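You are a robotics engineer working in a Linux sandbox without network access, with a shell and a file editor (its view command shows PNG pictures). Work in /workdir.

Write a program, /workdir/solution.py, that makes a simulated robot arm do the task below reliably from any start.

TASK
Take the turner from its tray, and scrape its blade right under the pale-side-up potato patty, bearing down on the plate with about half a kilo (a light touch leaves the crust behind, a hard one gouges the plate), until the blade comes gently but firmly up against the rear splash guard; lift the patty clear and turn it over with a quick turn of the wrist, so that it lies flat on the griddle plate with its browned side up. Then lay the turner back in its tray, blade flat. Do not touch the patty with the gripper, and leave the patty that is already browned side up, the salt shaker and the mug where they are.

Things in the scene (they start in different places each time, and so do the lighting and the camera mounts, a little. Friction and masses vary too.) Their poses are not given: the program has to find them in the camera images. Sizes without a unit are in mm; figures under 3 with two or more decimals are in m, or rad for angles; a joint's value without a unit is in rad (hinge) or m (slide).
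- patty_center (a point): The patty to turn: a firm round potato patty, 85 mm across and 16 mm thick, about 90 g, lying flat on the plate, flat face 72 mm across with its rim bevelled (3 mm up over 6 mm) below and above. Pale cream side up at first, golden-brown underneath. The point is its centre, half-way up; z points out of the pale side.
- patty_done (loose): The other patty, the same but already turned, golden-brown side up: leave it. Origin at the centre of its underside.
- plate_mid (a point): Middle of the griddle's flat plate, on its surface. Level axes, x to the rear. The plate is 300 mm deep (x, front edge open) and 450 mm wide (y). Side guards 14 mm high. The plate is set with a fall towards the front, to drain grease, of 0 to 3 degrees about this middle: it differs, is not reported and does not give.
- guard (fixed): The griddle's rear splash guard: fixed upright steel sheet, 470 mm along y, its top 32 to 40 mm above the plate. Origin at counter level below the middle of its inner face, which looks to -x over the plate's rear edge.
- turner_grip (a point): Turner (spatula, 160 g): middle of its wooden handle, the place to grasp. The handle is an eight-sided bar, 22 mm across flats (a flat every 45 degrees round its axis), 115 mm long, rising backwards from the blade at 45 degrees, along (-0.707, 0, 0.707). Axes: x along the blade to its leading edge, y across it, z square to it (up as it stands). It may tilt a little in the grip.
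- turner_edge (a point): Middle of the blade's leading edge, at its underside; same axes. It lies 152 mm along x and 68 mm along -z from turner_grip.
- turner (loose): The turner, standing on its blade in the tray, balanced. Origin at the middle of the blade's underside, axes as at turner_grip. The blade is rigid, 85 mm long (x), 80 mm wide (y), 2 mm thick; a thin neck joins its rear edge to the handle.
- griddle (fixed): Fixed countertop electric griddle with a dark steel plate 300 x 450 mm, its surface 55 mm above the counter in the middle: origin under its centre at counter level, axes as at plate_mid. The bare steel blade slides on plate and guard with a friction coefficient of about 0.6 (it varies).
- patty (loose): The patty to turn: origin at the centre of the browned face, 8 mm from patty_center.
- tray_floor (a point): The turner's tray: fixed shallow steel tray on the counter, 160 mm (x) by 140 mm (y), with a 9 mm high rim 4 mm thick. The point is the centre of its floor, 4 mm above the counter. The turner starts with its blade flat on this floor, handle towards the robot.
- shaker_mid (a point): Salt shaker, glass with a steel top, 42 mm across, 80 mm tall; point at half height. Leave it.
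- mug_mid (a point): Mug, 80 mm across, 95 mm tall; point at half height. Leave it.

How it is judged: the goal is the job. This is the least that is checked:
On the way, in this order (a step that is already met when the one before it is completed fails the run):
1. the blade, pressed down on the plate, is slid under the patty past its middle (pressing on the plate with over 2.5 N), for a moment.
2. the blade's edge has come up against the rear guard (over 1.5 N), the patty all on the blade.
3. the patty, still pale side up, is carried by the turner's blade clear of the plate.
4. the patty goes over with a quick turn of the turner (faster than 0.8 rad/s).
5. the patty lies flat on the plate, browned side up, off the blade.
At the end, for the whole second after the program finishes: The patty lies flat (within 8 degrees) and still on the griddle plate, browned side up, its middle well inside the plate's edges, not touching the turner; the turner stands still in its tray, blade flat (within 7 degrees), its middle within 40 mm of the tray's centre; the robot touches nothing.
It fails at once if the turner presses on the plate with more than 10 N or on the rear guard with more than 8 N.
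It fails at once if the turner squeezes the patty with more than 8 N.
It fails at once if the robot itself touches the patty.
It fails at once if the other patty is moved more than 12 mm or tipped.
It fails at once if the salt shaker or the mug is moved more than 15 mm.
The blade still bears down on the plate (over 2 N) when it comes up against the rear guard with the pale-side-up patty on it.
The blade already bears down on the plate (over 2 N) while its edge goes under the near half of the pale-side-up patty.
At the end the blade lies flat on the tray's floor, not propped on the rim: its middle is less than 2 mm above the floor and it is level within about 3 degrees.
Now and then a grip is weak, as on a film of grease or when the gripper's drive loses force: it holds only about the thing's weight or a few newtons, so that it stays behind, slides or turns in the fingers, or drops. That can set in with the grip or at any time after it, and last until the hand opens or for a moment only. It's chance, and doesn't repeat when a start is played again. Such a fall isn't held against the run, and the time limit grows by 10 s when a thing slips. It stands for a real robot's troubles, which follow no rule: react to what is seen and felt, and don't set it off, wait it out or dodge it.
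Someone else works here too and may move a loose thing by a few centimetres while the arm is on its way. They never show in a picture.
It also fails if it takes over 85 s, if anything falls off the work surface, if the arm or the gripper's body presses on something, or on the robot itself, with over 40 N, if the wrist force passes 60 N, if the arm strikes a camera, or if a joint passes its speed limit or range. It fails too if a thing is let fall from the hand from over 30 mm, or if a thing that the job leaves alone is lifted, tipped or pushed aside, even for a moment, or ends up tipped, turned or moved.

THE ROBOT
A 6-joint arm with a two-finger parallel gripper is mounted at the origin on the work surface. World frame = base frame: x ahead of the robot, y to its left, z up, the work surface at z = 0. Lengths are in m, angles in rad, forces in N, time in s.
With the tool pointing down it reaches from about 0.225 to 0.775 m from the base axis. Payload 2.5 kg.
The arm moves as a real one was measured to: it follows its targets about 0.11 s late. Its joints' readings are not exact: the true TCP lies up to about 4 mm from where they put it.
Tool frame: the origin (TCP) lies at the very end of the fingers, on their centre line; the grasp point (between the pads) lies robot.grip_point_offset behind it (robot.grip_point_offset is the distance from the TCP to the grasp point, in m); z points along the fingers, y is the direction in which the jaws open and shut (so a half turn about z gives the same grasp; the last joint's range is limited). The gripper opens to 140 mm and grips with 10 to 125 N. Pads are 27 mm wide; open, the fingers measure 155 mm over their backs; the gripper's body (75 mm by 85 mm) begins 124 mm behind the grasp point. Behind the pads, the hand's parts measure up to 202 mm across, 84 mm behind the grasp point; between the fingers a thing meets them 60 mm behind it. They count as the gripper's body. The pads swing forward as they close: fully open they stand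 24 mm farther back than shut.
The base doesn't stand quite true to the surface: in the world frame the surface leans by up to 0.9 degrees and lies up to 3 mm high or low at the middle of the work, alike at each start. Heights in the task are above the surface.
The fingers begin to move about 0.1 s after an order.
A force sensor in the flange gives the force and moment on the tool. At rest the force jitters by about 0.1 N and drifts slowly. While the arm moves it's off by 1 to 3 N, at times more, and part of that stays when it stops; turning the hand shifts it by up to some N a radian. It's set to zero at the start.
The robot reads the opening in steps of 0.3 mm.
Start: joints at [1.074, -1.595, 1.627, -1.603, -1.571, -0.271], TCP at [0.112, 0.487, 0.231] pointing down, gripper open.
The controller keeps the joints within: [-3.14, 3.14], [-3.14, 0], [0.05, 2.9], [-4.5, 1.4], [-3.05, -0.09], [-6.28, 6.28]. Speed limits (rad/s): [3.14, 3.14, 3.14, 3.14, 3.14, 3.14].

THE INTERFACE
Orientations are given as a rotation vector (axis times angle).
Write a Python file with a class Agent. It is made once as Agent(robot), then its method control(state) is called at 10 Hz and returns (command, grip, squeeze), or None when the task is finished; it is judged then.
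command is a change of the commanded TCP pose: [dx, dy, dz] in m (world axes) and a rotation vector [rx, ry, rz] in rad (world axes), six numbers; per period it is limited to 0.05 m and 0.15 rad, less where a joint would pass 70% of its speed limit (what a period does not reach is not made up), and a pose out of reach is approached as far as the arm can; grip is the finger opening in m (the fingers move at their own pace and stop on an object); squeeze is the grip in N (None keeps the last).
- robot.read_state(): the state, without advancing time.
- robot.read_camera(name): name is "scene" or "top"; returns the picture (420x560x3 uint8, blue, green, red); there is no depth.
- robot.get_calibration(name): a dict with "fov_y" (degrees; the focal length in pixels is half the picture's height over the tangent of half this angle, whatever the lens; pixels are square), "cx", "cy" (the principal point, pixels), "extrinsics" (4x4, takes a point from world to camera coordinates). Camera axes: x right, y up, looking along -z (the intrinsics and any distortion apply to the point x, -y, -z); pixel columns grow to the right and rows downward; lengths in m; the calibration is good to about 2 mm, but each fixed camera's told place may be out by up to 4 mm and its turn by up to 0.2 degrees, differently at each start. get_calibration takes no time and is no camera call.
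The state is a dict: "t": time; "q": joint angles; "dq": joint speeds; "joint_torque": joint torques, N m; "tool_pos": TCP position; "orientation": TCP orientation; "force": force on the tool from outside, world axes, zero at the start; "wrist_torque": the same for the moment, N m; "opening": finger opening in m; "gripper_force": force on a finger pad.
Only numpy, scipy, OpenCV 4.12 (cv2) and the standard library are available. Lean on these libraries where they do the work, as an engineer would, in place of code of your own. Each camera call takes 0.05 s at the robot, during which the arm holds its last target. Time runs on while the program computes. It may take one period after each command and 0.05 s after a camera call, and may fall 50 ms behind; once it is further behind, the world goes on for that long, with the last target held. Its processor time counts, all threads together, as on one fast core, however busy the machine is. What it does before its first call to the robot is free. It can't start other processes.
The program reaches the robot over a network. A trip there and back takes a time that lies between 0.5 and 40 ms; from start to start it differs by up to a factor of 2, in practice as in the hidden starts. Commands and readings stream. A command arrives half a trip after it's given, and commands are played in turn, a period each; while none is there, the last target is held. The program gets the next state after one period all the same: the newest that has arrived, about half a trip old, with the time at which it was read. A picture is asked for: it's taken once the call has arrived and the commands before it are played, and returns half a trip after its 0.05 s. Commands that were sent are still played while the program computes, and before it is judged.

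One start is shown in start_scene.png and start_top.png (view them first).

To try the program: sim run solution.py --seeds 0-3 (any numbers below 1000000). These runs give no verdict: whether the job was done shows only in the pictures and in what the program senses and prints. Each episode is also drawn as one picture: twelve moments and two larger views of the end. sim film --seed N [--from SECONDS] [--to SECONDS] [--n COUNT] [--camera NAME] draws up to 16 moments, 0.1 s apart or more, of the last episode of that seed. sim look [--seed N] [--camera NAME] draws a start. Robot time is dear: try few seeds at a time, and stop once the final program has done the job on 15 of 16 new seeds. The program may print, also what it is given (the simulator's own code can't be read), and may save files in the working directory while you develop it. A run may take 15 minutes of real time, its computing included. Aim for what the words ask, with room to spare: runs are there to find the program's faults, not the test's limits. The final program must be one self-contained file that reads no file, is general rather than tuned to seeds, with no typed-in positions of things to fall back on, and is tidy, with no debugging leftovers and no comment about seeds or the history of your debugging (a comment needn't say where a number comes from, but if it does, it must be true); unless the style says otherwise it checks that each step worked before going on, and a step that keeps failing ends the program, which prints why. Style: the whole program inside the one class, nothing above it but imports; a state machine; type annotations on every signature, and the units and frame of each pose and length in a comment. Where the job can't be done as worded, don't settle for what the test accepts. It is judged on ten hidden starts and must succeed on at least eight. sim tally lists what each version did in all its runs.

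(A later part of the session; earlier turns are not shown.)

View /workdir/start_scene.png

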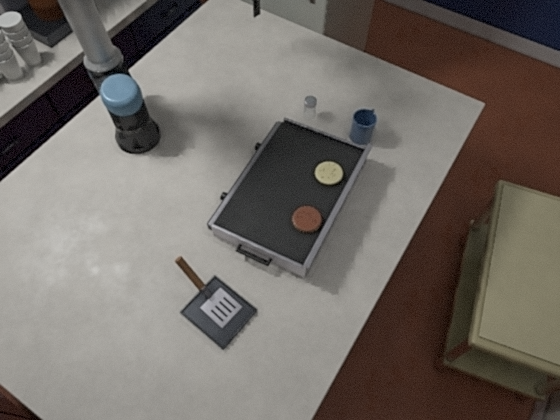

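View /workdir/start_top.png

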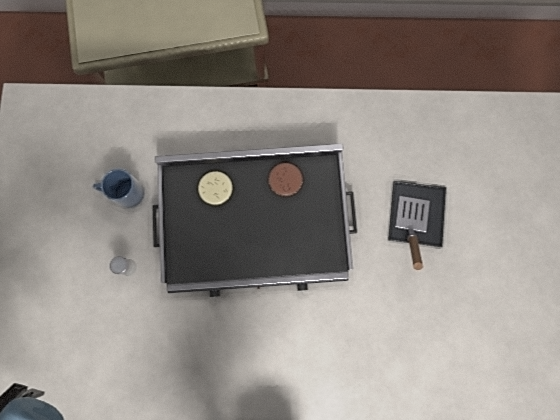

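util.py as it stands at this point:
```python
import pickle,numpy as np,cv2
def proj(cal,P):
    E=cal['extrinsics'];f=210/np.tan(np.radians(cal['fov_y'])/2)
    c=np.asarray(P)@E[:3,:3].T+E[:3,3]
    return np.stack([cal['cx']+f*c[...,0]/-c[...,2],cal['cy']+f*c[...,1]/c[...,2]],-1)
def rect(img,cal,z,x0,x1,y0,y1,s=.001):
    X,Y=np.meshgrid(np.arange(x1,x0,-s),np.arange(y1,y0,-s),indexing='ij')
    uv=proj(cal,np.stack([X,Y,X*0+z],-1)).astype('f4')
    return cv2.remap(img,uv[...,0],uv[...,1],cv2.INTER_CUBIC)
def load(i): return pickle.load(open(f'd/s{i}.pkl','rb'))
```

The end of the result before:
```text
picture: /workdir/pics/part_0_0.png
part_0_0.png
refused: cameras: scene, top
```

```bash
cd /workdir; python3 -c "import matplotlib" ; cat > kin.py <<'E'
import numpy as np
from scipy.spatial.transform import Rotation as R
from scipy.optimize import least_squares
def fk(q,all=False):
    d=[.163,0,0,.134,.1,.1+.2439];a=[0,-.425,-.392,0,0,0];al=[np.pi/2,0,0,np.pi/2,-np.pi/2,0]
    T=np.diag([-1.,-1,1,1]);o=[]
    for i in range(6):
        c,s,ca,sa=np.cos(q[i]),np.sin(q[i]),np.cos(al[i]),np.sin(al[i])
        T=T@np.array([[c,-s*ca,s*sa,a[i]*c],[s,c*ca,-c*sa,a[i]*s],[0,sa,ca,d[i]],[0,0,0,1]]);o.append(T)
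    return o if all else T
def ik(T,q):
    def f(q):
        F=fk(q);return np.r_[F[:3,3]-T[:3,3],.3*R.from_matrix(F[:3,:3]@T[:3,:3].T).as_rotvec()]
    r=least_squares(f,q,method='lm');return r.x,r.cost
def P(p=(0,0,0),r=(0,0,0)):
    T=np.eye(4);T[:3,:3]=R.from_rotvec(r).as_matrix();T[:3,3]=p;return T
q0=np.array([1.0737,-1.5945,1.6272,-1.6035,-1.5708,-.2713])
if __name__=='__main__':
  np.set_printoptions(precision=2,suppress=True,linewidth=200)
  print(fk(q0).round(4).tolist(),R.from_matrix(fk(q0)[:3,:3]).as_rotvec())
  for be in (15,30,45):
    G=P((-.1095,0,.068),(0,-np.radians(be),0))@P(r=(np.pi,0,0))@P((0,0,.012))
    print('beta',be,[ik(P(p)@G,np.array([-.3,-1.6,1.9,-2,-1.57,-1.5]))[0] for p in ((.5,-.38,.004),(.53,0.1,.055),(.53,-.1,.055),(.7,0,.055))])
    for side in (1,-1):
     for ga in (30,45,60):
      for yaw in (0,30):
        g=np.radians(ga);Y=np.radians(yaw)*side
        B=P((.53,0,.075),(0,0,Y));d=B[:3,:3]@[np.sin(g),side*np.cos(g),0];ax=np.cross([0,0,1],d);pv=B[:3,3]+.055*d
        q=np.array([-.3,-1.6,1.9,-2,-1.57,-1.5]);Q=[]
        for th in np.linspace(0,1.8,19):
            T=P(pv,ax*th)@P(-pv)@B@G;q,c=ik(T,q);Q.append(q)
        Q=np.array(Q)
        print(side,ga,yaw,'dq/dth',abs(np.diff(Q,axis=0)).max(0)*10,'min',Q.min(0),'max',Q.max(0),'z',np.array([o[2,3] for o in fk(q,1)[2:]]),c>1e-8)
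E
python3 kin.py
```

```text
[[0.9746, -0.2239, 0.0, 0.1119], [-0.2239, -0.9746, 0.0, 0.4873], [0.0, -0.0, -1.0, 0.2312], [0.0, 0.0, 0.0, 1.0]] [-3.12  0.35 -0.  ]
beta 15 [array([-1.17, -1.49,  2.04, -2.22, -1.33, -2.73]), array([-0.1 , -1.9 ,  2.29, -2.22, -1.54, -1.67]), array([-0.68, -1.91,  2.28, -2.14, -1.41, -2.24]), array([-0.27, -1.49,  1.93, -2.27, -1.5 , -1.83])]
1 30 0 dq/dth [1.23 1.25 1.44 1.55 1.24 0.96] min [-0.41 -1.97  0.49 -2.11 -2.35 -1.97] max [ 0.5  -0.32  2.27 -0.03 -1.47 -0.47] z [0.23 0.23 0.14 0.17] False
1 30 30 dq/dth [1.19 1.14 0.79 2.05 1.28 1.93] min [-0.63 -1.91  1.49 -2.12 -2.7  -2.71] max [ 0.69 -0.83  2.17 -0.46 -1.33 -0.37] z [0.23 0.23 0.14 0.17] False
1 45 0 dq/dth [1.12 2.12 3.47 2.44 1.13 0.89] min [-0.41 -1.97 -0.   -2.11 -2.25 -1.97] max [ 0.38 -0.15  2.27  0.14 -1.47 -0.81] z [0.28 0.28 0.18 0.18] True
1 45 30 dq/dth [1.16 1.08 0.94 1.57 1.2  1.24] min [-0.63 -1.87  0.97 -2.   -2.5  -2.71] max [ 0.58 -0.62  2.17 -0.29 -1.33 -0.76] z [0.27 0.27 0.17 0.19] False
1 60 0 dq/dth [0.95 2.46 4.19 2.83 0.96 0.77] min [-0.41 -1.97 -0.   -2.11 -2.16 -1.97] max [ 0.24 -0.19  2.27  0.07 -1.47 -1.12] z [0.32 0.32 0.22 0.18] True
1 60 30 dq/dth [1.12 2.11 3.26 2.52 1.14 1.01] min [-0.63 -1.87 -0.   -1.98 -2.33 -2.71] max [ 0.44 -0.18  2.17  0.16 -1.33 -1.07] z [0.31 0.31 0.21 0.2 ] True
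-1 30 0 dq/dth [0.7  1.11 1.16 1.31 0.69 0.58] min [-0.84 -1.97  0.51 -2.11 -1.47 -2.62] max [-0.41 -0.34  2.27 -0.07 -1.13 -1.97] z [0.23 0.23 0.14 0.17] False
-1 30 30 dq/dth [1.16 0.95 0.45 1.09 1.22 1.06] min [-1.14 -1.92  1.52 -2.15 -1.68 -2.65] max [-0.1  -0.84  2.19 -0.56 -0.9  -1.16] z [0.23 0.23 0.14 0.17] False
-1 45 0 dq/dth [0.43 1.93 2.98 2.09 0.42 0.35] min [-0.71 -1.97 -0.   -2.11 -1.47 -2.33] max [-0.41 -0.14  2.27  0.15 -1.22 -1.97] z [0.28 0.28 0.18 0.18] True
-1 45 30 dq/dth [1.04 0.97 0.74 1.13 1.12 0.86] min [-0.95 -1.87  0.98 -2.15 -1.68 -2.36] max [-0.1  -0.63  2.19 -0.31 -1.02 -1.16] z [0.27 0.27 0.17 0.19] False
-1 60 0 dq/dth [0.15 2.94 5.2  3.22 0.17 0.11] min [-0.57 -1.97 -0.   -2.11 -1.47 -2.07] max [-0.41 -0.18  2.27  0.1  -1.31 -1.97] z [0.31 0.31 0.21 0.18] True
-1 60 30 dq/dth [0.88 2.52 4.11 2.68 0.95 0.7 ] min [-0.77 -1.85 -0.   -2.15 -1.68 -2.08] max [-0.1  -0.18  2.19  0.17 -1.14 -1.16] z [0.31 0.31 0.21 0.2 ] True
beta 30 [array([-1.35, -1.54,  2.2 , -2.36, -1.06, -2.88]), array([-0.14, -2.05,  2.53, -2.56, -1.5 , -1.69]), array([-0.89, -2.11,  2.51, -2.32, -1.17, -2.39]), array([-0.32, -1.58,  2.2 , -2.69, -1.41, -1.85])]
1 30 0 dq/dth [1.6  1.06 1.05 1.53 1.61 1.  ] min [-0.55 -2.19  0.92 -2.36 -2.5  -2.06] max [ 0.56 -0.6   2.51 -0.39 -1.3  -0.63] z [0.28 0.28 0.18 0.17] False
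1 30 30 dq/dth [1.46 1.21 0.99 2.98 1.56 2.65] min [-0.87 -2.09  1.79 -2.39 -2.85 -2.94] max [ 0.74 -1.08  2.35 -0.88 -1.06 -0.72] z [0.28 0.28 0.18 0.17] False
1 45 0 dq/dth [1.51 2.72 4.63 3.16 1.52 0.96] min [-0.55 -2.19 -0.   -2.35 -2.32 -2.06] max [ 0.42 -0.22  2.51 -0.01 -1.3  -0.95] z [0.34 0.34 0.24 0.18] True
1 45 30 dq/dth [1.38 1.06 0.91 1.73 1.42 1.3 ] min [-0.87 -2.03  1.28 -2.16 -2.61 -2.94] max [ 0.62 -0.88  2.33 -0.7  -1.06 -1.06] z [0.33 0.33 0.24 0.19] False
1 60 0 dq/dth [1.33 2.97 5.26 3.36 1.33 0.86] min [-0.55 -2.19 -0.   -2.35 -2.19 -2.06] max [ 0.27 -0.28  2.51 -0.13 -1.3  -1.25] z [0.39 0.39 0.29 0.18] True
1 60 30 dq/dth [1.31 1.38 1.72 1.78 1.29 1.17] min [-0.87 -2.    0.56 -2.05 -2.38 -2.94] max [ 0.47 -0.54  2.33 -0.35 -1.06 -1.29] z [0.37 0.37 0.28 0.2 ] False
-1 30 0 dq/dth [0.71 0.98 0.91 1.52 0.68 0.5 ] min [-0.93 -2.19  0.9  -2.35 -1.3  -2.55] max [-0.55 -0.59  2.51 -0.36 -1.   -2.06] z [0.28 0.28 0.18 0.17] False
-1 30 30 dq/dth [1.41 0.99 0.44 1.27 1.49 1.09] min [-1.25 -2.11  1.76 -2.5  -1.83 -2.53] max [ 0.01 -1.06  2.39 -0.76 -0.79 -1.1 ] z [0.28 0.28 0.18 0.17] False
-1 45 0 dq/dth [0.34 2.22 3.62 2.36 0.33 0.23] min [-0.75 -2.19 -0.   -2.35 -1.3  -2.27] max [-0.55 -0.22  2.51  0.03 -1.14 -2.06] z [0.34 0.34 0.24 0.18] True
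-1 45 30 dq/dth [1.23 0.97 0.71 1.21 1.38 0.83] min [-1.02 -2.01  1.24 -2.5  -1.83 -2.23] max [ 0.01 -0.85  2.39 -0.57 -0.92 -1.1 ] z [0.34 0.34 0.24 0.19] False
-1 60 0 dq/dth [0.14 2.5  4.34 2.69 0.19 0.06] min [-0.59 -2.19 -0.   -2.35 -1.32 -2.06] max [-0.53 -0.28  2.51 -0.07 -1.25 -2.02] z [0.39 0.39 0.29 0.18] True
-1 60 30 dq/dth [1.06 1.36 1.66 1.42 1.21 0.66] min [-0.8  -1.96  0.49 -2.5  -1.83 -1.97] max [ 0.01 -0.51  2.39 -0.24 -1.08 -1.1 ] z [0.38 0.38 0.28 0.2 ] False
beta 45 [array([-1.51, -1.52,  2.34, -2.45, -0.79, -3.06]), array([-0.19, -2.11,  2.77, -3.01, -1.43, -1.71]), array([-1.18, -2.33,  2.72, -2.32, -0.86, -2.62]), array([-0.39, -1.57,  2.43, -3.18, -1.3 , -1.85])]
1 30 0 dq/dth [2.2  1.26 0.94 1.66 2.11 1.28] min [-0.81 -2.46  1.29 -2.65 -2.64 -2.21] max [ 0.61 -0.86  2.74 -0.83 -1.04 -0.89] z [0.32 0.32 0.23 0.16] False
1 30 30 dq/dth [1.79 0.89 0.52 2.59 1.88 2.06] min [-1.12 -2.28  2.21 -2.73 -2.94 -3.25] max [ 0.75 -1.31  2.51 -1.89 -0.79 -1.69] z [0.27 0.27 0.23 0.16] False
1 45 0 dq/dth [2.18 1.41 1.71 1.7  2.09 1.3 ] min [-0.81 -2.46  0.64 -2.56 -2.4  -2.21] max [ 0.45 -0.59  2.74 -0.54 -1.04 -1.14] z [0.38 0.38 0.3  0.18] False
1 45 30 dq/dth [1.62 0.93 0.78 1.75 1.66 1.27] min [-1.12 -2.18  1.61 -2.34 -2.67 -3.25] max [ 0.64 -1.13  2.47 -1.28 -0.79 -1.49] z [0.37 0.37 0.3  0.18] False
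1 60 0 dq/dth [2.04 3.   5.3  3.4  1.95 1.23] min [-0.81 -2.46 -0.   -2.52 -2.2  -2.21] max [ 0.28 -0.34  2.74 -0.3  -1.04 -1.37] z [0.44 0.44 0.36 0.19] True
1 60 30 dq/dth [1.48 1.12 1.23 1.54 1.47 1.45] min [-1.12 -2.11  0.96 -2.15 -2.41 -3.25] max [ 0.48 -0.83  2.47 -0.84 -0.79 -1.57] z [0.43 0.43 0.35 0.2 ] False
-1 30 0 dq/dth [0.48 0.97 0.9  1.55 0.43 0.35] min [-1.01 -2.46  1.23 -2.46 -1.04 -2.44] max [-0.81 -0.83  2.74 -0.64 -0.87 -2.21] z [0.32 0.32 0.23 0.16] False
-1 30 30 dq/dth [1.71 1.14 0.43 1.59 1.79 1.14] min [-1.34 -2.3   1.99 -2.94 -2.03 -2.37] max [ 0.16 -1.3   2.57 -0.98 -0.69 -1.05] z [0.32 0.32 0.23 0.16] False
-1 45 0 dq/dth [0.04 1.34 1.73 1.39 0.04 0.03] min [-0.81 -2.46  0.54 -2.46 -1.05 -2.21] max [-0.79 -0.55  2.74 -0.37 -1.04 -2.19] z [0.39 0.39 0.3  0.18] False
-1 45 30 dq/dth [1.42 1.1  0.69 1.42 1.59 0.79] min [-1.08 -2.14  1.49 -2.94 -2.03 -2.07] max [ 0.16 -1.09  2.57 -0.86 -0.84 -1.05] z [0.39 0.39 0.3  0.18] False
-1 60 0 dq/dth [0.54 2.41 4.14 2.56 0.5  0.37] min [-0.81 -2.46 -0.   -2.46 -1.25 -2.21] max [-0.58 -0.35  2.74 -0.21 -1.04 -1.97] z [0.44 0.44 0.36 0.19] True
-1 60 30 dq/dth [1.18 1.14 1.2  1.84 1.42 0.6 ] min [-0.83 -2.04  0.87 -2.94 -2.03 -1.84] max [ 0.16 -0.79  2.57 -0.61 -1.02 -1.05] z [0.44 0.44 0.35 0.2 ] False
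Traceback (most recent call last):
  File "<string>", line 1, in <module>
    import matplotlib
ModuleNotFoundError: No module named 'matplotlib'
```

```bash
cd /workdir; cat > tpl.py <<'E'
from util import *
acc=[]
for i in range(8):
  d=load(i)
  for c in ('top','scene'):
    im=np.mean(d[c][0],0).astype('uint8')
    r=rect(im,d[c][1],.006,.35,.75,-.55,-.15,.0005)
    g=r.min(2)
    dark=(g<.62*np.median(g[:,-100:])).astype('u1')
    dark=cv2.morphologyEx(dark,cv2.MORPH_OPEN,np.ones((15,15),'u1'))
    cs,h=cv2.findContours(dark,cv2.RETR_CCOMP,cv2.CHAIN_APPROX_NONE)
    for k,hh in zip(cs,h[0]):
      if hh[3]>=0 and 22000<cv2.contourArea(k)<34000:
        (x,y),(w,hg),a=cv2.minAreaRect(k)
        if a>45:a-=90;w,hg=hg,w
        print(i,c,w/2,hg/2,a)
        if hg>182: continue
        M=cv2.getRotationMatrix2D((x,y),a,2);M[:,2]+=(250-x,250-y)
        acc.append(cv2.warpAffine(g,M,(500,600)))
m=np.mean(acc,0);cv2.imwrite('d/t.png',m*1.5)
print([(j,int(m[200:280,250+4*j].mean())) for j in range(-45,46)])
print([(j,int(m[250-4*j,[217,283,154,346]].mean())) for j in range(-45,46)])
E
python3 tpl.py
```

View /workdir/d/t.png

```text
0 top 82.3373794555664 87.16136169433594 8.29714584350586
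0 scene 84.8098373413086 89.66827392578125 8.37867259979248
1 top 79.69115447998047 84.05375671386719 0.7848246097564697
1 scene 82.26888275146484 87.90945434570312 0.7345211505889893
2 top 83.60379028320312 87.73624420166016 -6.2906646728515625
2 scene 81.51951599121094 86.0016098022461 -5.9700164794921875
3 top 83.51468658447266 86.3094711303711 -9.462326049804688
4 top 79.88611602783203 85.38887786865234 -7.352386474609375
4 scene 82.86380004882812 90.07801818847656 -7.454307556152344
5 scene 83.96643829345703 86.58726501464844 -1.2275772094726562
6 top 81.47488403320312 86.84495544433594 5.8263421058654785
6 scene 82.65982818603516 89.50553894042969 6.030007839202881
7 top 81.39234161376953 85.28375244140625 5.262394905090332
7 scene 81.05148315429688 125.13787078857422 5.970016002655029
[(-45, 54), (-44, 52), (-43, 53), (-42, 62), (-41, 79), (-40, 101), (-39, 123), (-38, 139), (-37, 147), (-36, 148), (-35, 144), (-34, 140), (-33, 137), (-32, 136), (-31, 137), (-30, 137), (-29, 135), (-28, 128), (-27, 115), (-26, 97), (-25, 76), (-24, 61), (-23, 57), (-22, 67), (-21, 86), (-20, 106), (-19, 123), (-18, 134), (-17, 140), (-16, 142), (-15, 142), (-14, 141), (-13, 138), (-12, 129), (-11, 116), (-10, 96), (-9, 74), (-8, 58), (-7, 53), (-6, 62), (-5, 81), (-4, 102), (-3, 120), (-2, 132), (-1, 139), (0, 141), (1, 141), (2, 141), (3, 137), (4, 130), (5, 117), (6, 99), (7, 78), (8, 61), (9, 55), (10, 63), (11, 81), (12, 102), (13, 119), (14, 131), (15, 138), (16, 140), (17, 140), (18, 140), (19, 137), (20, 131), (21, 119), (22, 102), (23, 80), (24, 62), (25, 56), (26, 63), (27, 80), (28, 100), (29, 117), (30, 129), (31, 135), (32, 137), (33, 136), (34, 136), (35, 136), (36, 136), (37, 134), (38, 129), (39, 119), (40, 105), (41, 87), (42, 71), (43, 59), (44, 53), (45, 52)]
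[(-45, 53), (-44, 63), (-43, 77), (-42, 95), (-41, 113), (-40, 125), (-39, 130), (-38, 131), (-37, 129), (-36, 128), (-35, 127), (-34, 126), (-33, 127), (-32, 127), (-31, 128), (-30, 128), (-29, 128), (-28, 129), (-27, 129), (-26, 130), (-25, 130), (-24, 131), (-23, 131), (-22, 131), (-21, 132), (-20, 133), (-19, 133), (-18, 132), (-17, 129), (-16, 121), (-15, 108), (-14, 93), (-13, 78), (-12, 67), (-11, 61), (-10, 60), (-9, 60), (-8, 60), (-7, 61), (-6, 62), (-5, 62), (-4, 61), (-3, 61), (-2, 61), (-1, 60), (0, 60), (1, 59), (2, 59), (3, 60), (4, 60), (5, 60), (6, 60), (7, 60), (8, 60), (9, 60), (10, 61), (11, 61), (12, 61), (13, 61), (14, 61), (15, 61), (16, 61), (17, 61), (18, 60), (19, 59), (20, 59), (21, 59), (22, 58), (23, 58), (24, 57), (25, 55), (26, 54), (27, 55), (28, 57), (29, 64), (30, 75), (31, 90), (32, 107), (33, 121), (34, 129), (35, 133), (36, 134), (37, 135), (38, 136), (39, 135), (40, 132), (41, 122), (42, 107), (43, 88), (44, 70), (45, 58)]
[ WARN:0@1.209] global loadsave.cpp:1063 imwrite_ Unsupported depth image for selected encoder is fallbacked to CV_8U.
```

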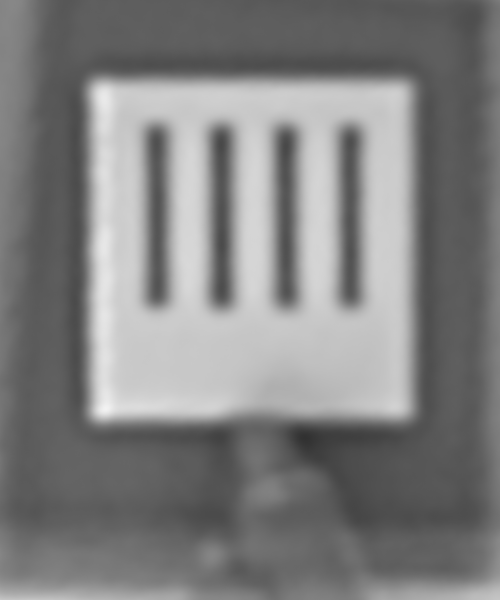

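```bash
cd /workdir; cat > core.py <<'E'
from collections.abc import Generator
from itertools import product
from typing import Any

import cv2
import numpy as np
from scipy.optimize import least_squares, minimize
from scipy.spatial.transform import Rotation
from scipy.special import ndtr


class Core:
    PLATE_Z = 0.055
    GRIP = np.array([-0.1095, 0.0, 0.068])
    EDGE = np.array([0.0425, 0.0, 0.0])
    HANDLE_AXIS = np.array([-1.0, 0.0, 1.0]) / np.sqrt(2)

    def __init__(self, robot):
        cv2.setNumThreads(1)
        self.robot = robot
        self.cameras = {n: robot.get_calibration(n) for n in ("top", "scene")}
        self.eye = {n: np.linalg.inv(c["extrinsics"])[:3, 3] for n, c in self.cameras.items()}
        self.views = {}
        x, y = (g.ravel() for g in np.meshgrid(np.linspace(-0.026, 0.038, 17), np.linspace(-0.035, 0.035, 29)))
        self.blade_points = np.c_[x, y, np.full_like(x, 0.002)]
        self.blade_look = self.unit(-self.band(x, 0.0083, 0.0455) * sum(self.band(y, c, 0.0055) for c in (-0.024, -0.008, 0.008, 0.024)))
        self.handle_grid = [g.ravel() for g in np.meshgrid(np.linspace(-0.075, 0.075, 26), np.linspace(-0.02, 0.02, 11))]

    @staticmethod
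    def pose(position=(0, 0, 0), rotvec=(0, 0, 0)):
        position, rotvec = np.broadcast_arrays(np.array(position, float), np.array(rotvec, float))
        out = np.tile(np.eye(4), position.shape[:-1] + (1, 1))
        out[..., :3, :3] = Rotation.from_rotvec(rotvec.copy()).as_matrix()
        out[..., :3, 3] = position
        return out

    @staticmethod
    def at(pose, point):
        return pose[..., :3, :3] @ point + pose[..., :3, 3]

    @staticmethod
    def band(x, middle, width):
        return ndtr((width / 2 - abs(x - middle)) / 0.002)

    @staticmethod
    def unit(values, noise=0.0):
        values = values - values.mean(-1, keepdims=True)
        return values / np.sqrt((values ** 2 + noise ** 2).sum(-1, keepdims=True))

    def look(self):
        for name in self.cameras:
            blue, green, red = cv2.split(self.robot.read_camera(name).astype(np.float32))
            brown = np.clip(((red - green) / (red + green + 30) - 0.03) / 0.08, 0, 1)
            yellow = np.clip(((green - blue) / (green + blue + 60) - 0.04) / 0.04, 0, 1)
            self.views[name] = {"grey": np.log(green + 20), "brown": brown, "pale": yellow * (1 - brown)}

    def focal(self, name):
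        return 210 / np.tan(np.radians(self.cameras[name]["fov_y"]) / 2)

    def project(self, name, points):
        camera = self.cameras[name]
        local = (points - self.eye[name]) @ np.asarray(camera["extrinsics"])[:3, :3].T
        scale = self.focal(name) / local[..., 2]
        return np.float32(camera["cx"] - scale * local[..., 0]), np.float32(camera["cy"] + scale * local[..., 1])

    def sample(self, name, layer, points):
        return cv2.remap(self.views[name][layer], *self.project(name, points), cv2.INTER_LINEAR, borderMode=cv2.BORDER_REPLICATE)

    def ray(self, name, pixel):
        camera = self.cameras[name]
        ray = np.array([pixel[0] - camera["cx"], camera["cy"] - pixel[1], -self.focal(name)]) @ np.asarray(camera["extrinsics"])[:3, :3]
        return ray / np.linalg.norm(ray)

    def triangulate(self, top, scene):
        a, b = self.ray("top", top), self.ray("scene", scene)
        s, t = np.linalg.lstsq(np.c_[a, -b], self.eye["scene"] - self.eye["top"], rcond=None)[0]
        p, q = self.eye["top"] + s * a, self.eye["scene"] + t * b
        return (p + q) / 2, (p - q) / 2

    def bars(self, name):
        mask = np.uint8(cv2.blur(self.views[name]["brown"], (3, 3)) > 0.5)
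        count, labels, stats, _ = cv2.connectedComponentsWithStats(mask)
        found = []
        for label in range(1, count):
            if 50 < stats[label, cv2.CC_STAT_AREA] < 700:
                pixels = np.argwhere(labels == label)[:, ::-1]
                spread, axes = np.linalg.eigh(np.cov(pixels.T))
                if spread[1] > 2.5 * spread[0]:
                    found.append(pixels.mean(0) + np.outer((-1, 1), axes[:, 1]) * np.sqrt(3 * spread[1]))
        return found

    def misfit(self, poses, gap, with_handle):
        parts = []
        for name, sign in (("top", 1), ("scene", -1)):
            points = self.blade_points @ poses[:, :3, :3].transpose(0, 2, 1) + poses[:, None, :3, 3] + sign * gap
            parts.append((self.unit(self.sample(name, "grey", points), 0.02), self.blade_look))
            if with_handle:
                middle, axis = self.at(poses, self.GRIP) + sign * gap, poses[:, :3, :3] @ self.HANDLE_AXIS
                side = np.cross(axis, middle - self.eye[name])
                side /= np.linalg.norm(side, axis=1, keepdims=True)
                along, across = self.handle_grid
                points = middle[:, None] + along[:, None] * axis[:, None] + across[:, None] * side[:, None]
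                parts.append((self.unit(self.sample(name, "brown", points), 0.05), self.unit(self.band(along, 0, 0.12) * self.band(across, 0, 0.024))))
        return parts

    def match(self, poses, gap, with_handle):
        return np.array([seen @ model for seen, model in self.misfit(poses, gap, with_handle)]).T

    def refine(self, start, gap, with_handle):
        normal = np.cross(*(start[:3, 3] - eye for eye in self.eye.values()))
        normal /= np.linalg.norm(normal)
        def unpack(x):
            return start @ self.pose(x[:3] * 0.001, x[3:6] * 0.01), gap + normal * x[6] * 0.001
        def residual(x):
            pose, g = unpack(x)
            return np.concatenate([seen[0] - model for seen, model in self.misfit(pose[None], g, with_handle)] + [0.005 * x])
        def jacobian(x):
            base = residual(x)
            return np.array([(residual(x + step) - base) / 0.4 for step in 0.4 * np.eye(7)]).T
        pose, gap = unpack(least_squares(residual, np.zeros(7), jacobian, method="lm", max_nfev=12, ftol=1e-3).x)
        return self.match(pose[None], gap, with_handle)[0], pose, gap

    def find_turner(self):
        fits = []
        jitter = self.pose(self.GRIP) @ np.array([self.pose(self.HANDLE_AXIS * s, (a * .707, b, a * .707)) for s, a, b in product((0,), (-.06, -.03, 0, .03, .06), (-.06, 0, .06))]) @ self.pose(-self.GRIP)
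        for top, scene, order in product(self.bars("top"), self.bars("scene"), (1, -1)):
            ends, gaps = np.array([self.triangulate(a, b) for a, b in zip(top, scene[::order])]).transpose(1, 0, 2)
            axis = ends[1] - ends[0]
            if np.linalg.norm(gaps, axis=1).max() > 0.012 or not 0.085 < np.linalg.norm(axis) < 0.15 or not -0.01 < ends[:, 2].mean() < 0.2:
                continue
            gap = gaps.mean(0)
            rolls = Rotation.from_rotvec(np.outer(np.radians(np.arange(0, 360, 10)), self.HANDLE_AXIS))
            turns = np.vstack([(Rotation.align_vectors([sign * axis, (0, 0, 1)], [self.HANDLE_AXIS, (0, 0, 1)], [np.inf, 1])[0] * rolls).as_rotvec() for sign in (1, -1)])
            poses = ((self.pose(ends.mean(0), turns) @ self.pose(-self.GRIP))[:, None] @ jitter).reshape(-1, 4, 4)
            best = np.argsort(-self.match(poses, gap, False).sum(1))[:4]
            fits += [self.refine(poses[i], gap, True) for i in best]
        return max(fits, key=lambda fit: fit[0].sum(), default=None)

    def level_grid(self, frame, half, step):
        x, y = np.meshgrid(*(np.arange(-h, h + step / 2, step) for h in half), indexing="ij")
        return frame[:3, 3] + x[..., None] * frame[:3, 0] + y[..., None] * frame[:3, 1]

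    def find_disc(self, name, layer, frame, half):
        grid = self.level_grid(frame, half, 0.002)
        picture = self.sample(name, layer, grid)
        radius = np.hypot(*np.mgrid[-27:28, -27:28]) * 0.002
        disc, ring = radius < 0.041, (radius > 0.044) & (radius < 0.054)
        fill = cv2.filter2D(picture, -1, np.float32(disc / disc.sum() - ring / ring.sum()))
        return grid[fill > fill.max() - 0.02].mean(0), float(fill.max())

    def find_rectangle(self, near, reach, half, heights):
        run = np.linspace(-0.9, 0.9, 16)[:, None]
        normals = np.array([(1, 0, 0), (0, 1, 0), (-1, 0, 0), (0, -1, 0)])
        outline = np.vstack([(n + run * np.cross((0, 0, 1), n)) * (*half, 0) + (0, 0, z) for n, z in zip(normals, heights)])
        normals = normals.repeat(len(run), 0)
        def contrast(places, width):
            poses = self.pose(places * (1, 1, 0), places * (0, 0, 1))
            outer, inner = (self.sample("top", "grey", (outline + w * normals) @ poses[:, :3, :3].transpose(0, 2, 1) + poses[:, None, :3, 3]) for w in (width, -width))
            return np.tanh(1.5 * (outer - inner)).mean(1)
        spots = self.level_grid(self.pose((*near[:2], 0)), reach, 0.008).reshape(-1, 3)
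        starts = np.array([(spots + (0, 0, yaw))[contrast(spots + (0, 0, yaw), 0.007).argmax()] for yaw in np.arange(-0.4, 0.41, 0.04)])
        place = starts[contrast(starts, 0.007).argmax()]
        for width in (0.005, 0.002):
            fit = minimize(lambda p: -contrast(p[None], width)[0], place, method="Nelder-Mead",
                           options={"initial_simplex": place + np.eye(4, 3) * (0.003, 0.003, 0.02), "xatol": 2e-4})
            place = fit.x
        return self.pose(place * (1, 1, 0), place * (0, 0, 1)), -fit.fun
E
cat > vt.py <<'E'
from util import *
from core import *
import time
np.set_printoptions(precision=4,suppress=True,linewidth=200)
class Rb:
    def __init__(s,d): s.d=d
    def get_calibration(s,n): return s.d[n][1]
    def read_camera(s,n): return s.d[n][0][0]
out=[]
for i in range(8):
    d=load(i);a=Core(Rb(d));t=time.time();a.look();t0=time.time()
    sc,T,g=a.find_turner();t1=time.time()
    print(i,sc.round(2),T[:3,3],Rotation.from_matrix(T[:3,:3]).as_euler('xyz',True).round(1),g)
    P=[a.find_disc(n,l,a.pose((.5,0,.07)),(.35,.4)) for l in ('pale','brown') for n in ('top','scene')];t2=time.time()
    print('  ',[(p[:2],round(f,2)) for p,f in P])
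    G,c=a.find_rectangle((P[0][0]+P[2][0])/2,(.13,.15),(.15,.225),(.095,.069,.052,.069));t3=time.time()
    Tr,c2=a.find_rectangle(T[:3,3],(.05,.05),(.082,.072),[.009]*4)
    print('  ',G[:2,3],G[1,0].round(3),round(c,2),Tr[:2,3],Tr[1,0].round(3),round(c2,2),a.at(np.linalg.inv(G),P[0][0])[:2],a.at(np.linalg.inv(G),P[2][0])[:2],np.diff([t,t0,t1,t2,t3]).round(2))
    im=cv2.resize(d['top'][0][0],None,fx=3,fy=3,interpolation=cv2.INTER_CUBIC)
    def line(T,p,q):
        u,v=a.project('top',np.array([a.at(T,np.array(p)),a.at(T,np.array(q))]));cv2.line(im,*[(int(u[k]*3+1.5),int(v[k]*3+1.5)) for k in (0,1)],(0,255,0))
    for TT,(x,y),h in ((G,(.15,.225),(.095,.069,.052,.069)),(Tr,(.082,.072),[.009]*4),(T,(.0425,.04),[.002]*4)):
        line(TT,(x,-y,h[0]),(x,y,h[0]));line(TT,(-x,y,h[1]),(x,y,h[1]));line(TT,(-x,-y,h[2]),(-x,y,h[2]));line(TT,(-x,-y,h[1]),(x,-y,h[1]))
    out.append(im[380:930,420:1420])
cv2.imwrite('d/v.png',np.vstack([np.hstack(out[i:i+2]) for i in (0,2,4)]))
E
python3 vt.py
```

View /workdir/d/v.png

```text
0 [0.96 0.92 0.98 0.84] [ 0.583  -0.3639  0.0185] [-0.4  0.3 -8.2] [ 0.0023  0.0021 -0.0004]
   [(array([ 0.6669, -0.1034]), 0.65), (array([ 0.6577, -0.1023]), 0.76), (array([0.6808, 0.1264]), 0.79), (array([0.6742, 0.1267]), 0.53)]
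   [0.5834 0.0232] -0.096 0.83 [ 0.5814 -0.3689] -0.115 0.63 [ 0.0953 -0.118 ] [0.087  0.1121] [0.02 0.23 0.07 0.1 ]
1 [0.97 0.91 0.97 0.89] [ 0.5692 -0.364  -0.0051] [-0.7 -0.4 -0.4] [ 0.0007  0.0006 -0.    ]
   [(array([0.6453, 0.1732]), 0.67), (array([0.6558, 0.1603]), 0.69), (array([ 0.657, -0.002]), 0.81), (array([ 0.662, -0.011]), 0.77)]
   [0.5673 0.0813] 0.091 0.76 [ 0.5676 -0.3735] -0.069 0.6 [0.0861 0.0844] [ 0.0817 -0.0912] [0.01 0.19 0.05 0.1 ]
2 [0.93 0.92 0.97 0.89] [ 0.5965 -0.3734  0.0232] [-0.4 -0.1  5.9] [0.0001 0.0001 0.    ]
   [(array([ 0.6353, -0.0812]), 0.64), (array([ 0.6292, -0.0786]), 0.67), (array([0.6494, 0.12  ]), 0.78), (array([0.642 , 0.1234]), 0.78)]
   [0.5626 0.0242] -0.084 0.83 [ 0.5873 -0.3872] 0.006 0.56 [ 0.0813 -0.099 ] [0.0785 0.1028] [0.01 0.25 0.05 0.09]
3 [0.97 0.92 0.98 0.89] [ 0.5976 -0.385   0.0135] [-0.6  0.3  9.4] [-0.0005 -0.0004  0.0002]
   [(array([ 0.6306, -0.0824]), 0.67), (array([ 0.6305, -0.0827]), 0.57), (array([0.6367, 0.1058]), 0.79), (array([0.6332, 0.108 ]), 0.58)]
   [0.55   0.0173] 0.015 0.83 [ 0.6032 -0.3809] 0.145 0.62 [ 0.079  -0.1009] [0.088  0.0872] [0.   0.15 0.05 0.1 ]
4 [0.97 0.91 0.97 0.87] [ 0.5728 -0.3668  0.0098] [-0.1  0.   7.5] [ 0.0022  0.0022 -0.0004]
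   [(array([0.695 , 0.1362]), 0.65), (array([0.6916, 0.1272]), 0.58), (array([ 0.6712, -0.0536]), 0.82), (array([ 0.6643, -0.0537]), 0.75)]
   [0.5945 0.043 ] -0.086 0.73 [ 0.5695 -0.3547] 0.129 0.6 [0.092  0.1015] [ 0.0847 -0.0896] [0.   0.24 0.05 0.1 ]
5 [0.97 0.9  0.96 0.87] [ 0.6095 -0.4073  0.0045] [-1.3 -0.4  1.5] [ 0.0007  0.0007 -0.0001]
   [(array([ 0.666 , -0.0281]), 0.63), (array([ 0.6676, -0.0332]), 0.8), (array([0.6678, 0.1743]), 0.8), (array([0.668 , 0.1666]), 0.49)]
   [0.5877 0.065 ] -0.046 0.77 [ 0.5989 -0.3914] -0.079 0.67 [ 0.0825 -0.0895] [0.075  0.1127] [0.   0.22 0.05 0.11]
Traceback (most recent call last):
  File "/workdir/vt.py", line 12, in <module>
    sc,T,g=a.find_turner();t1=time.time()
    ^^^^^^
TypeError: cannot unpack non-iterable NoneType object
```

```text
The path /workdir/d/v.png does not exist. Please provide a valid path.
```

```bash
cd /workdir; cat > col.py <<'E'
from util import *
for i in range(8):
  for c in ('top','scene'):
    d=load(i);im=rect(d[c][0][0],d[c][1],.06,.35,.75,-.5,.3,.002).astype('f4')
    b,g,r=cv2.split(im);m=cv2.erode(np.uint8(cv2.blur((r-b)/(r+b+20),(3,3))>.06),np.ones((3,3)))
    n,l,s,_=cv2.connectedComponentsWithStats(m)
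    print(i,c,np.median(im[:,-15:],(0,1)),[(int(s[k,4]),np.median(im[l==k],0).astype(int).tolist()) for k in range(1,n) if s[k,4]>100])
E
python3 col.py
```

```text
0 top [165. 170. 172.] [(1677, [82, 95, 131]), (1736, [161, 194, 202]), (462, [71, 86, 110])]
0 scene [131. 135. 134.] [(1267, [101, 108, 130]), (1479, [130, 156, 160]), (539, [52, 63, 80])]
1 top [178. 179. 181.] [(1676, [74, 85, 118]), (1712, [153, 184, 193]), (420, [71, 82, 104])]
1 scene [141. 142. 141.] [(1735, [61, 72, 103]), (1840, [119, 148, 154]), (552, [44, 56, 77])]
2 top [161. 161. 163.] [(1658, [73, 84, 117]), (1740, [142, 170, 178]), (527, [75, 90, 113])]
2 scene [136. 136. 135.] [(1765, [59, 71, 102]), (1794, [114, 143, 148]), (595, [52, 69, 91])]
3 top [152. 156. 157.] [(1650, [81, 91, 123]), (1714, [149, 180, 186]), (481, [81, 95, 115])]
3 scene [131. 138. 139.] [(1976, [60, 75, 110]), (1892, [122, 155, 162]), (642, [66, 84, 105])]
4 top [196. 196. 203.] [(1738, [161, 194, 203]), (1653, [85, 97, 133]), (425, [75, 86, 106])]
4 scene [162. 163. 167.] [(1935, [121, 153, 159]), (1782, [64, 77, 111]), (525, [63, 74, 91])]
5 top [152. 154. 155.] [(1631, [71, 81, 111]), (1690, [138, 165, 173]), (451, [67, 77, 94])]
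5 scene [134. 138. 137.] [(1348, [108, 114, 134]), (1470, [127, 154, 159]), (546, [46, 59, 76])]
6 top [184. 184. 185.] [(1616, [69, 79, 107]), (1678, [142, 169, 176]), (336, [76, 85, 100])]
6 scene [165. 167. 166.] [(1838, [59, 71, 101]), (1858, [122, 153, 158]), (510, [49, 64, 81])]
7 top [170. 173. 174.] [(1648, [155, 184, 191]), (1621, [77, 87, 118]), (400, [81, 93, 114])]
7 scene [144. 149. 149.] [(1944, [122, 153, 160]), (1810, [63, 75, 108]), (556, [70, 83, 103])]
```

```bash
cd /workdir; python3 - <<'E'
s=open('core.py').read()
a=s.index("            blue, green, red = cv2.split");b=s.index("    def focal")
s=s[:a]+'''            picture = self.robot.read_camera(name).astype(np.float32) + 10
            coarse = picture[::8, ::8]
            blue, green, red = cv2.split(picture / np.median(coarse / coarse[..., 1:2], axis=(0, 1)))
            warm = np.clip(((red - blue) / (red + blue) - 0.03) / 0.05, 0, 1)
            reddish = np.clip(0.5 + (red - 1.5 * green + 0.5 * blue) / 6, 0, 1)
            self.views[name] = {"grey": np.log(green), "brown": warm * reddish, "pale": warm * (1 - reddish)}

'''+s[b:]
open('core.py','w').write(s)
E
python3 vt.py
```

View /workdir/d/v.png

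```text
0 [0.96 0.91 0.98 0.95] [ 0.5833 -0.3639  0.0187] [-0.7  0.4 -8.2] [ 0.0024  0.0022 -0.0004]
   [(array([ 0.6652, -0.102 ]), 0.65), (array([ 0.6577, -0.1023]), 0.81), (array([0.6788, 0.1272]), 0.67), (array([0.6747, 0.1267]), 0.89)]
   [0.5834 0.0232] -0.097 0.87 [ 0.5813 -0.3687] -0.115 0.66 [ 0.0935 -0.1167] [0.0849 0.1127] [0.05 0.32 0.05 0.11]
1 [0.97 0.93 0.97 0.98] [ 0.5694 -0.3638 -0.0041] [-0.6  0.1 -0.8] [ 0.0009  0.0008 -0.0001]
   [(array([0.6447, 0.1743]), 0.64), (array([0.6522, 0.167 ]), 0.53), (array([ 0.6545, -0.0019]), 0.63), (array([ 0.6607, -0.0101]), 0.55)]
   [0.5673 0.0813] 0.092 0.8 [ 0.5678 -0.3735] -0.07 0.64 [0.0856 0.0854] [ 0.0792 -0.0909] [0.01 0.18 0.05 0.11]
2 [0.92 0.9  0.97 0.96] [ 0.5971 -0.3733  0.0228] [-0.5  0.1  5.8] [-0.0001 -0.0001  0.0001]
   [(array([ 0.636, -0.079]), 0.63), (array([ 0.6271, -0.0733]), 0.53), (array([ 0.6007, -0.0524]), 0.63), (array([0.6433, 0.1244]), 0.55)]
   [0.5625 0.0242] -0.084 0.87 [ 0.5873 -0.3873] 0.008 0.59 [ 0.0819 -0.0967] [ 0.0445 -0.0732] [0.01 0.19 0.05 0.12]
3 [0.97 0.96 0.98 0.97] [ 0.5978 -0.3849  0.0134] [-0.2  0.8  9.1] [-0.0006 -0.0005  0.0002]
   [(array([ 0.6307, -0.0818]), 0.66), (array([ 0.6298, -0.0843]), 0.57), (array([0.6368, 0.1065]), 0.69), (array([0.6334, 0.1152]), 0.51)]
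   [0.55   0.0172] 0.015 0.87 [ 0.6031 -0.3811] 0.142 0.66 [ 0.0792 -0.1002] [0.0882 0.0881] [0.01 0.2  0.05 0.12]
4 [0.97 0.94 0.97 0.92] [ 0.5728 -0.3668  0.0104] [-0.2 -0.4  7.6] [ 0.0024  0.0024 -0.0005]
   [(array([0.6964, 0.1365]), 0.61), (array([0.6895, 0.1322]), 0.52), (array([ 0.669, -0.054]), 0.7), (array([ 0.664, -0.055]), 0.55)]
   [0.5946 0.043 ] -0.086 0.77 [ 0.5698 -0.3549] 0.128 0.63 [0.0934 0.1018] [ 0.0825 -0.0903] [0.01 0.16 0.05 0.11]
5 [0.96 0.92 0.95 0.95] [ 0.6094 -0.4071  0.0054] [-1.1  0.   1.2] [ 0.001   0.0009 -0.0002]
   [(array([ 0.6662, -0.0254]), 0.69), (array([ 0.667, -0.033]), 0.83), (array([0.6654, 0.175 ]), 0.68), (array([0.6673, 0.1673]), 0.79)]
   [0.5877 0.0652] -0.046 0.82 [ 0.5988 -0.3914] -0.079 0.71 [ 0.0826 -0.087 ] [0.0726 0.1132] [0.01 0.23 0.06 0.11]
6 [0.97 0.92 0.97 0.95] [ 0.6026 -0.3671  0.0093] [-0.4 -1.2 -5.7] [-0.0013 -0.001   0.0003]
   [(array([ 0.6435, -0.0591]), 0.66), (array([ 0.6485, -0.0558]), 0.52), (array([0.6617, 0.1142]), 0.68), (array([0.6664, 0.1151]), 0.52)]
   [0.5728 0.0272] -0.023 0.75 [ 0.6114 -0.37  ] -0.108 0.61 [ 0.0727 -0.0847] [0.0869 0.0889] [0.01 0.24 0.05 0.1 ]
7 [0.96 0.91 0.98 0.94] [ 0.5983 -0.3481  0.0183] [-0.4  0.9 -5.7] [ 0.0008  0.0007 -0.    ]
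   [(array([0.67  , 0.1644]), 0.69), (array([0.6695, 0.1634]), 0.53), (array([ 0.6517, -0.0342]), 0.7), (array([ 0.6483, -0.0303]), 0.54)]
   [0.5803 0.0711] -0.054 0.82 [ 0.5981 -0.3363] -0.107 0.68 [0.0845 0.098 ] [ 0.0769 -0.1012] [0.01 0.21 0.05 0.1 ]
```

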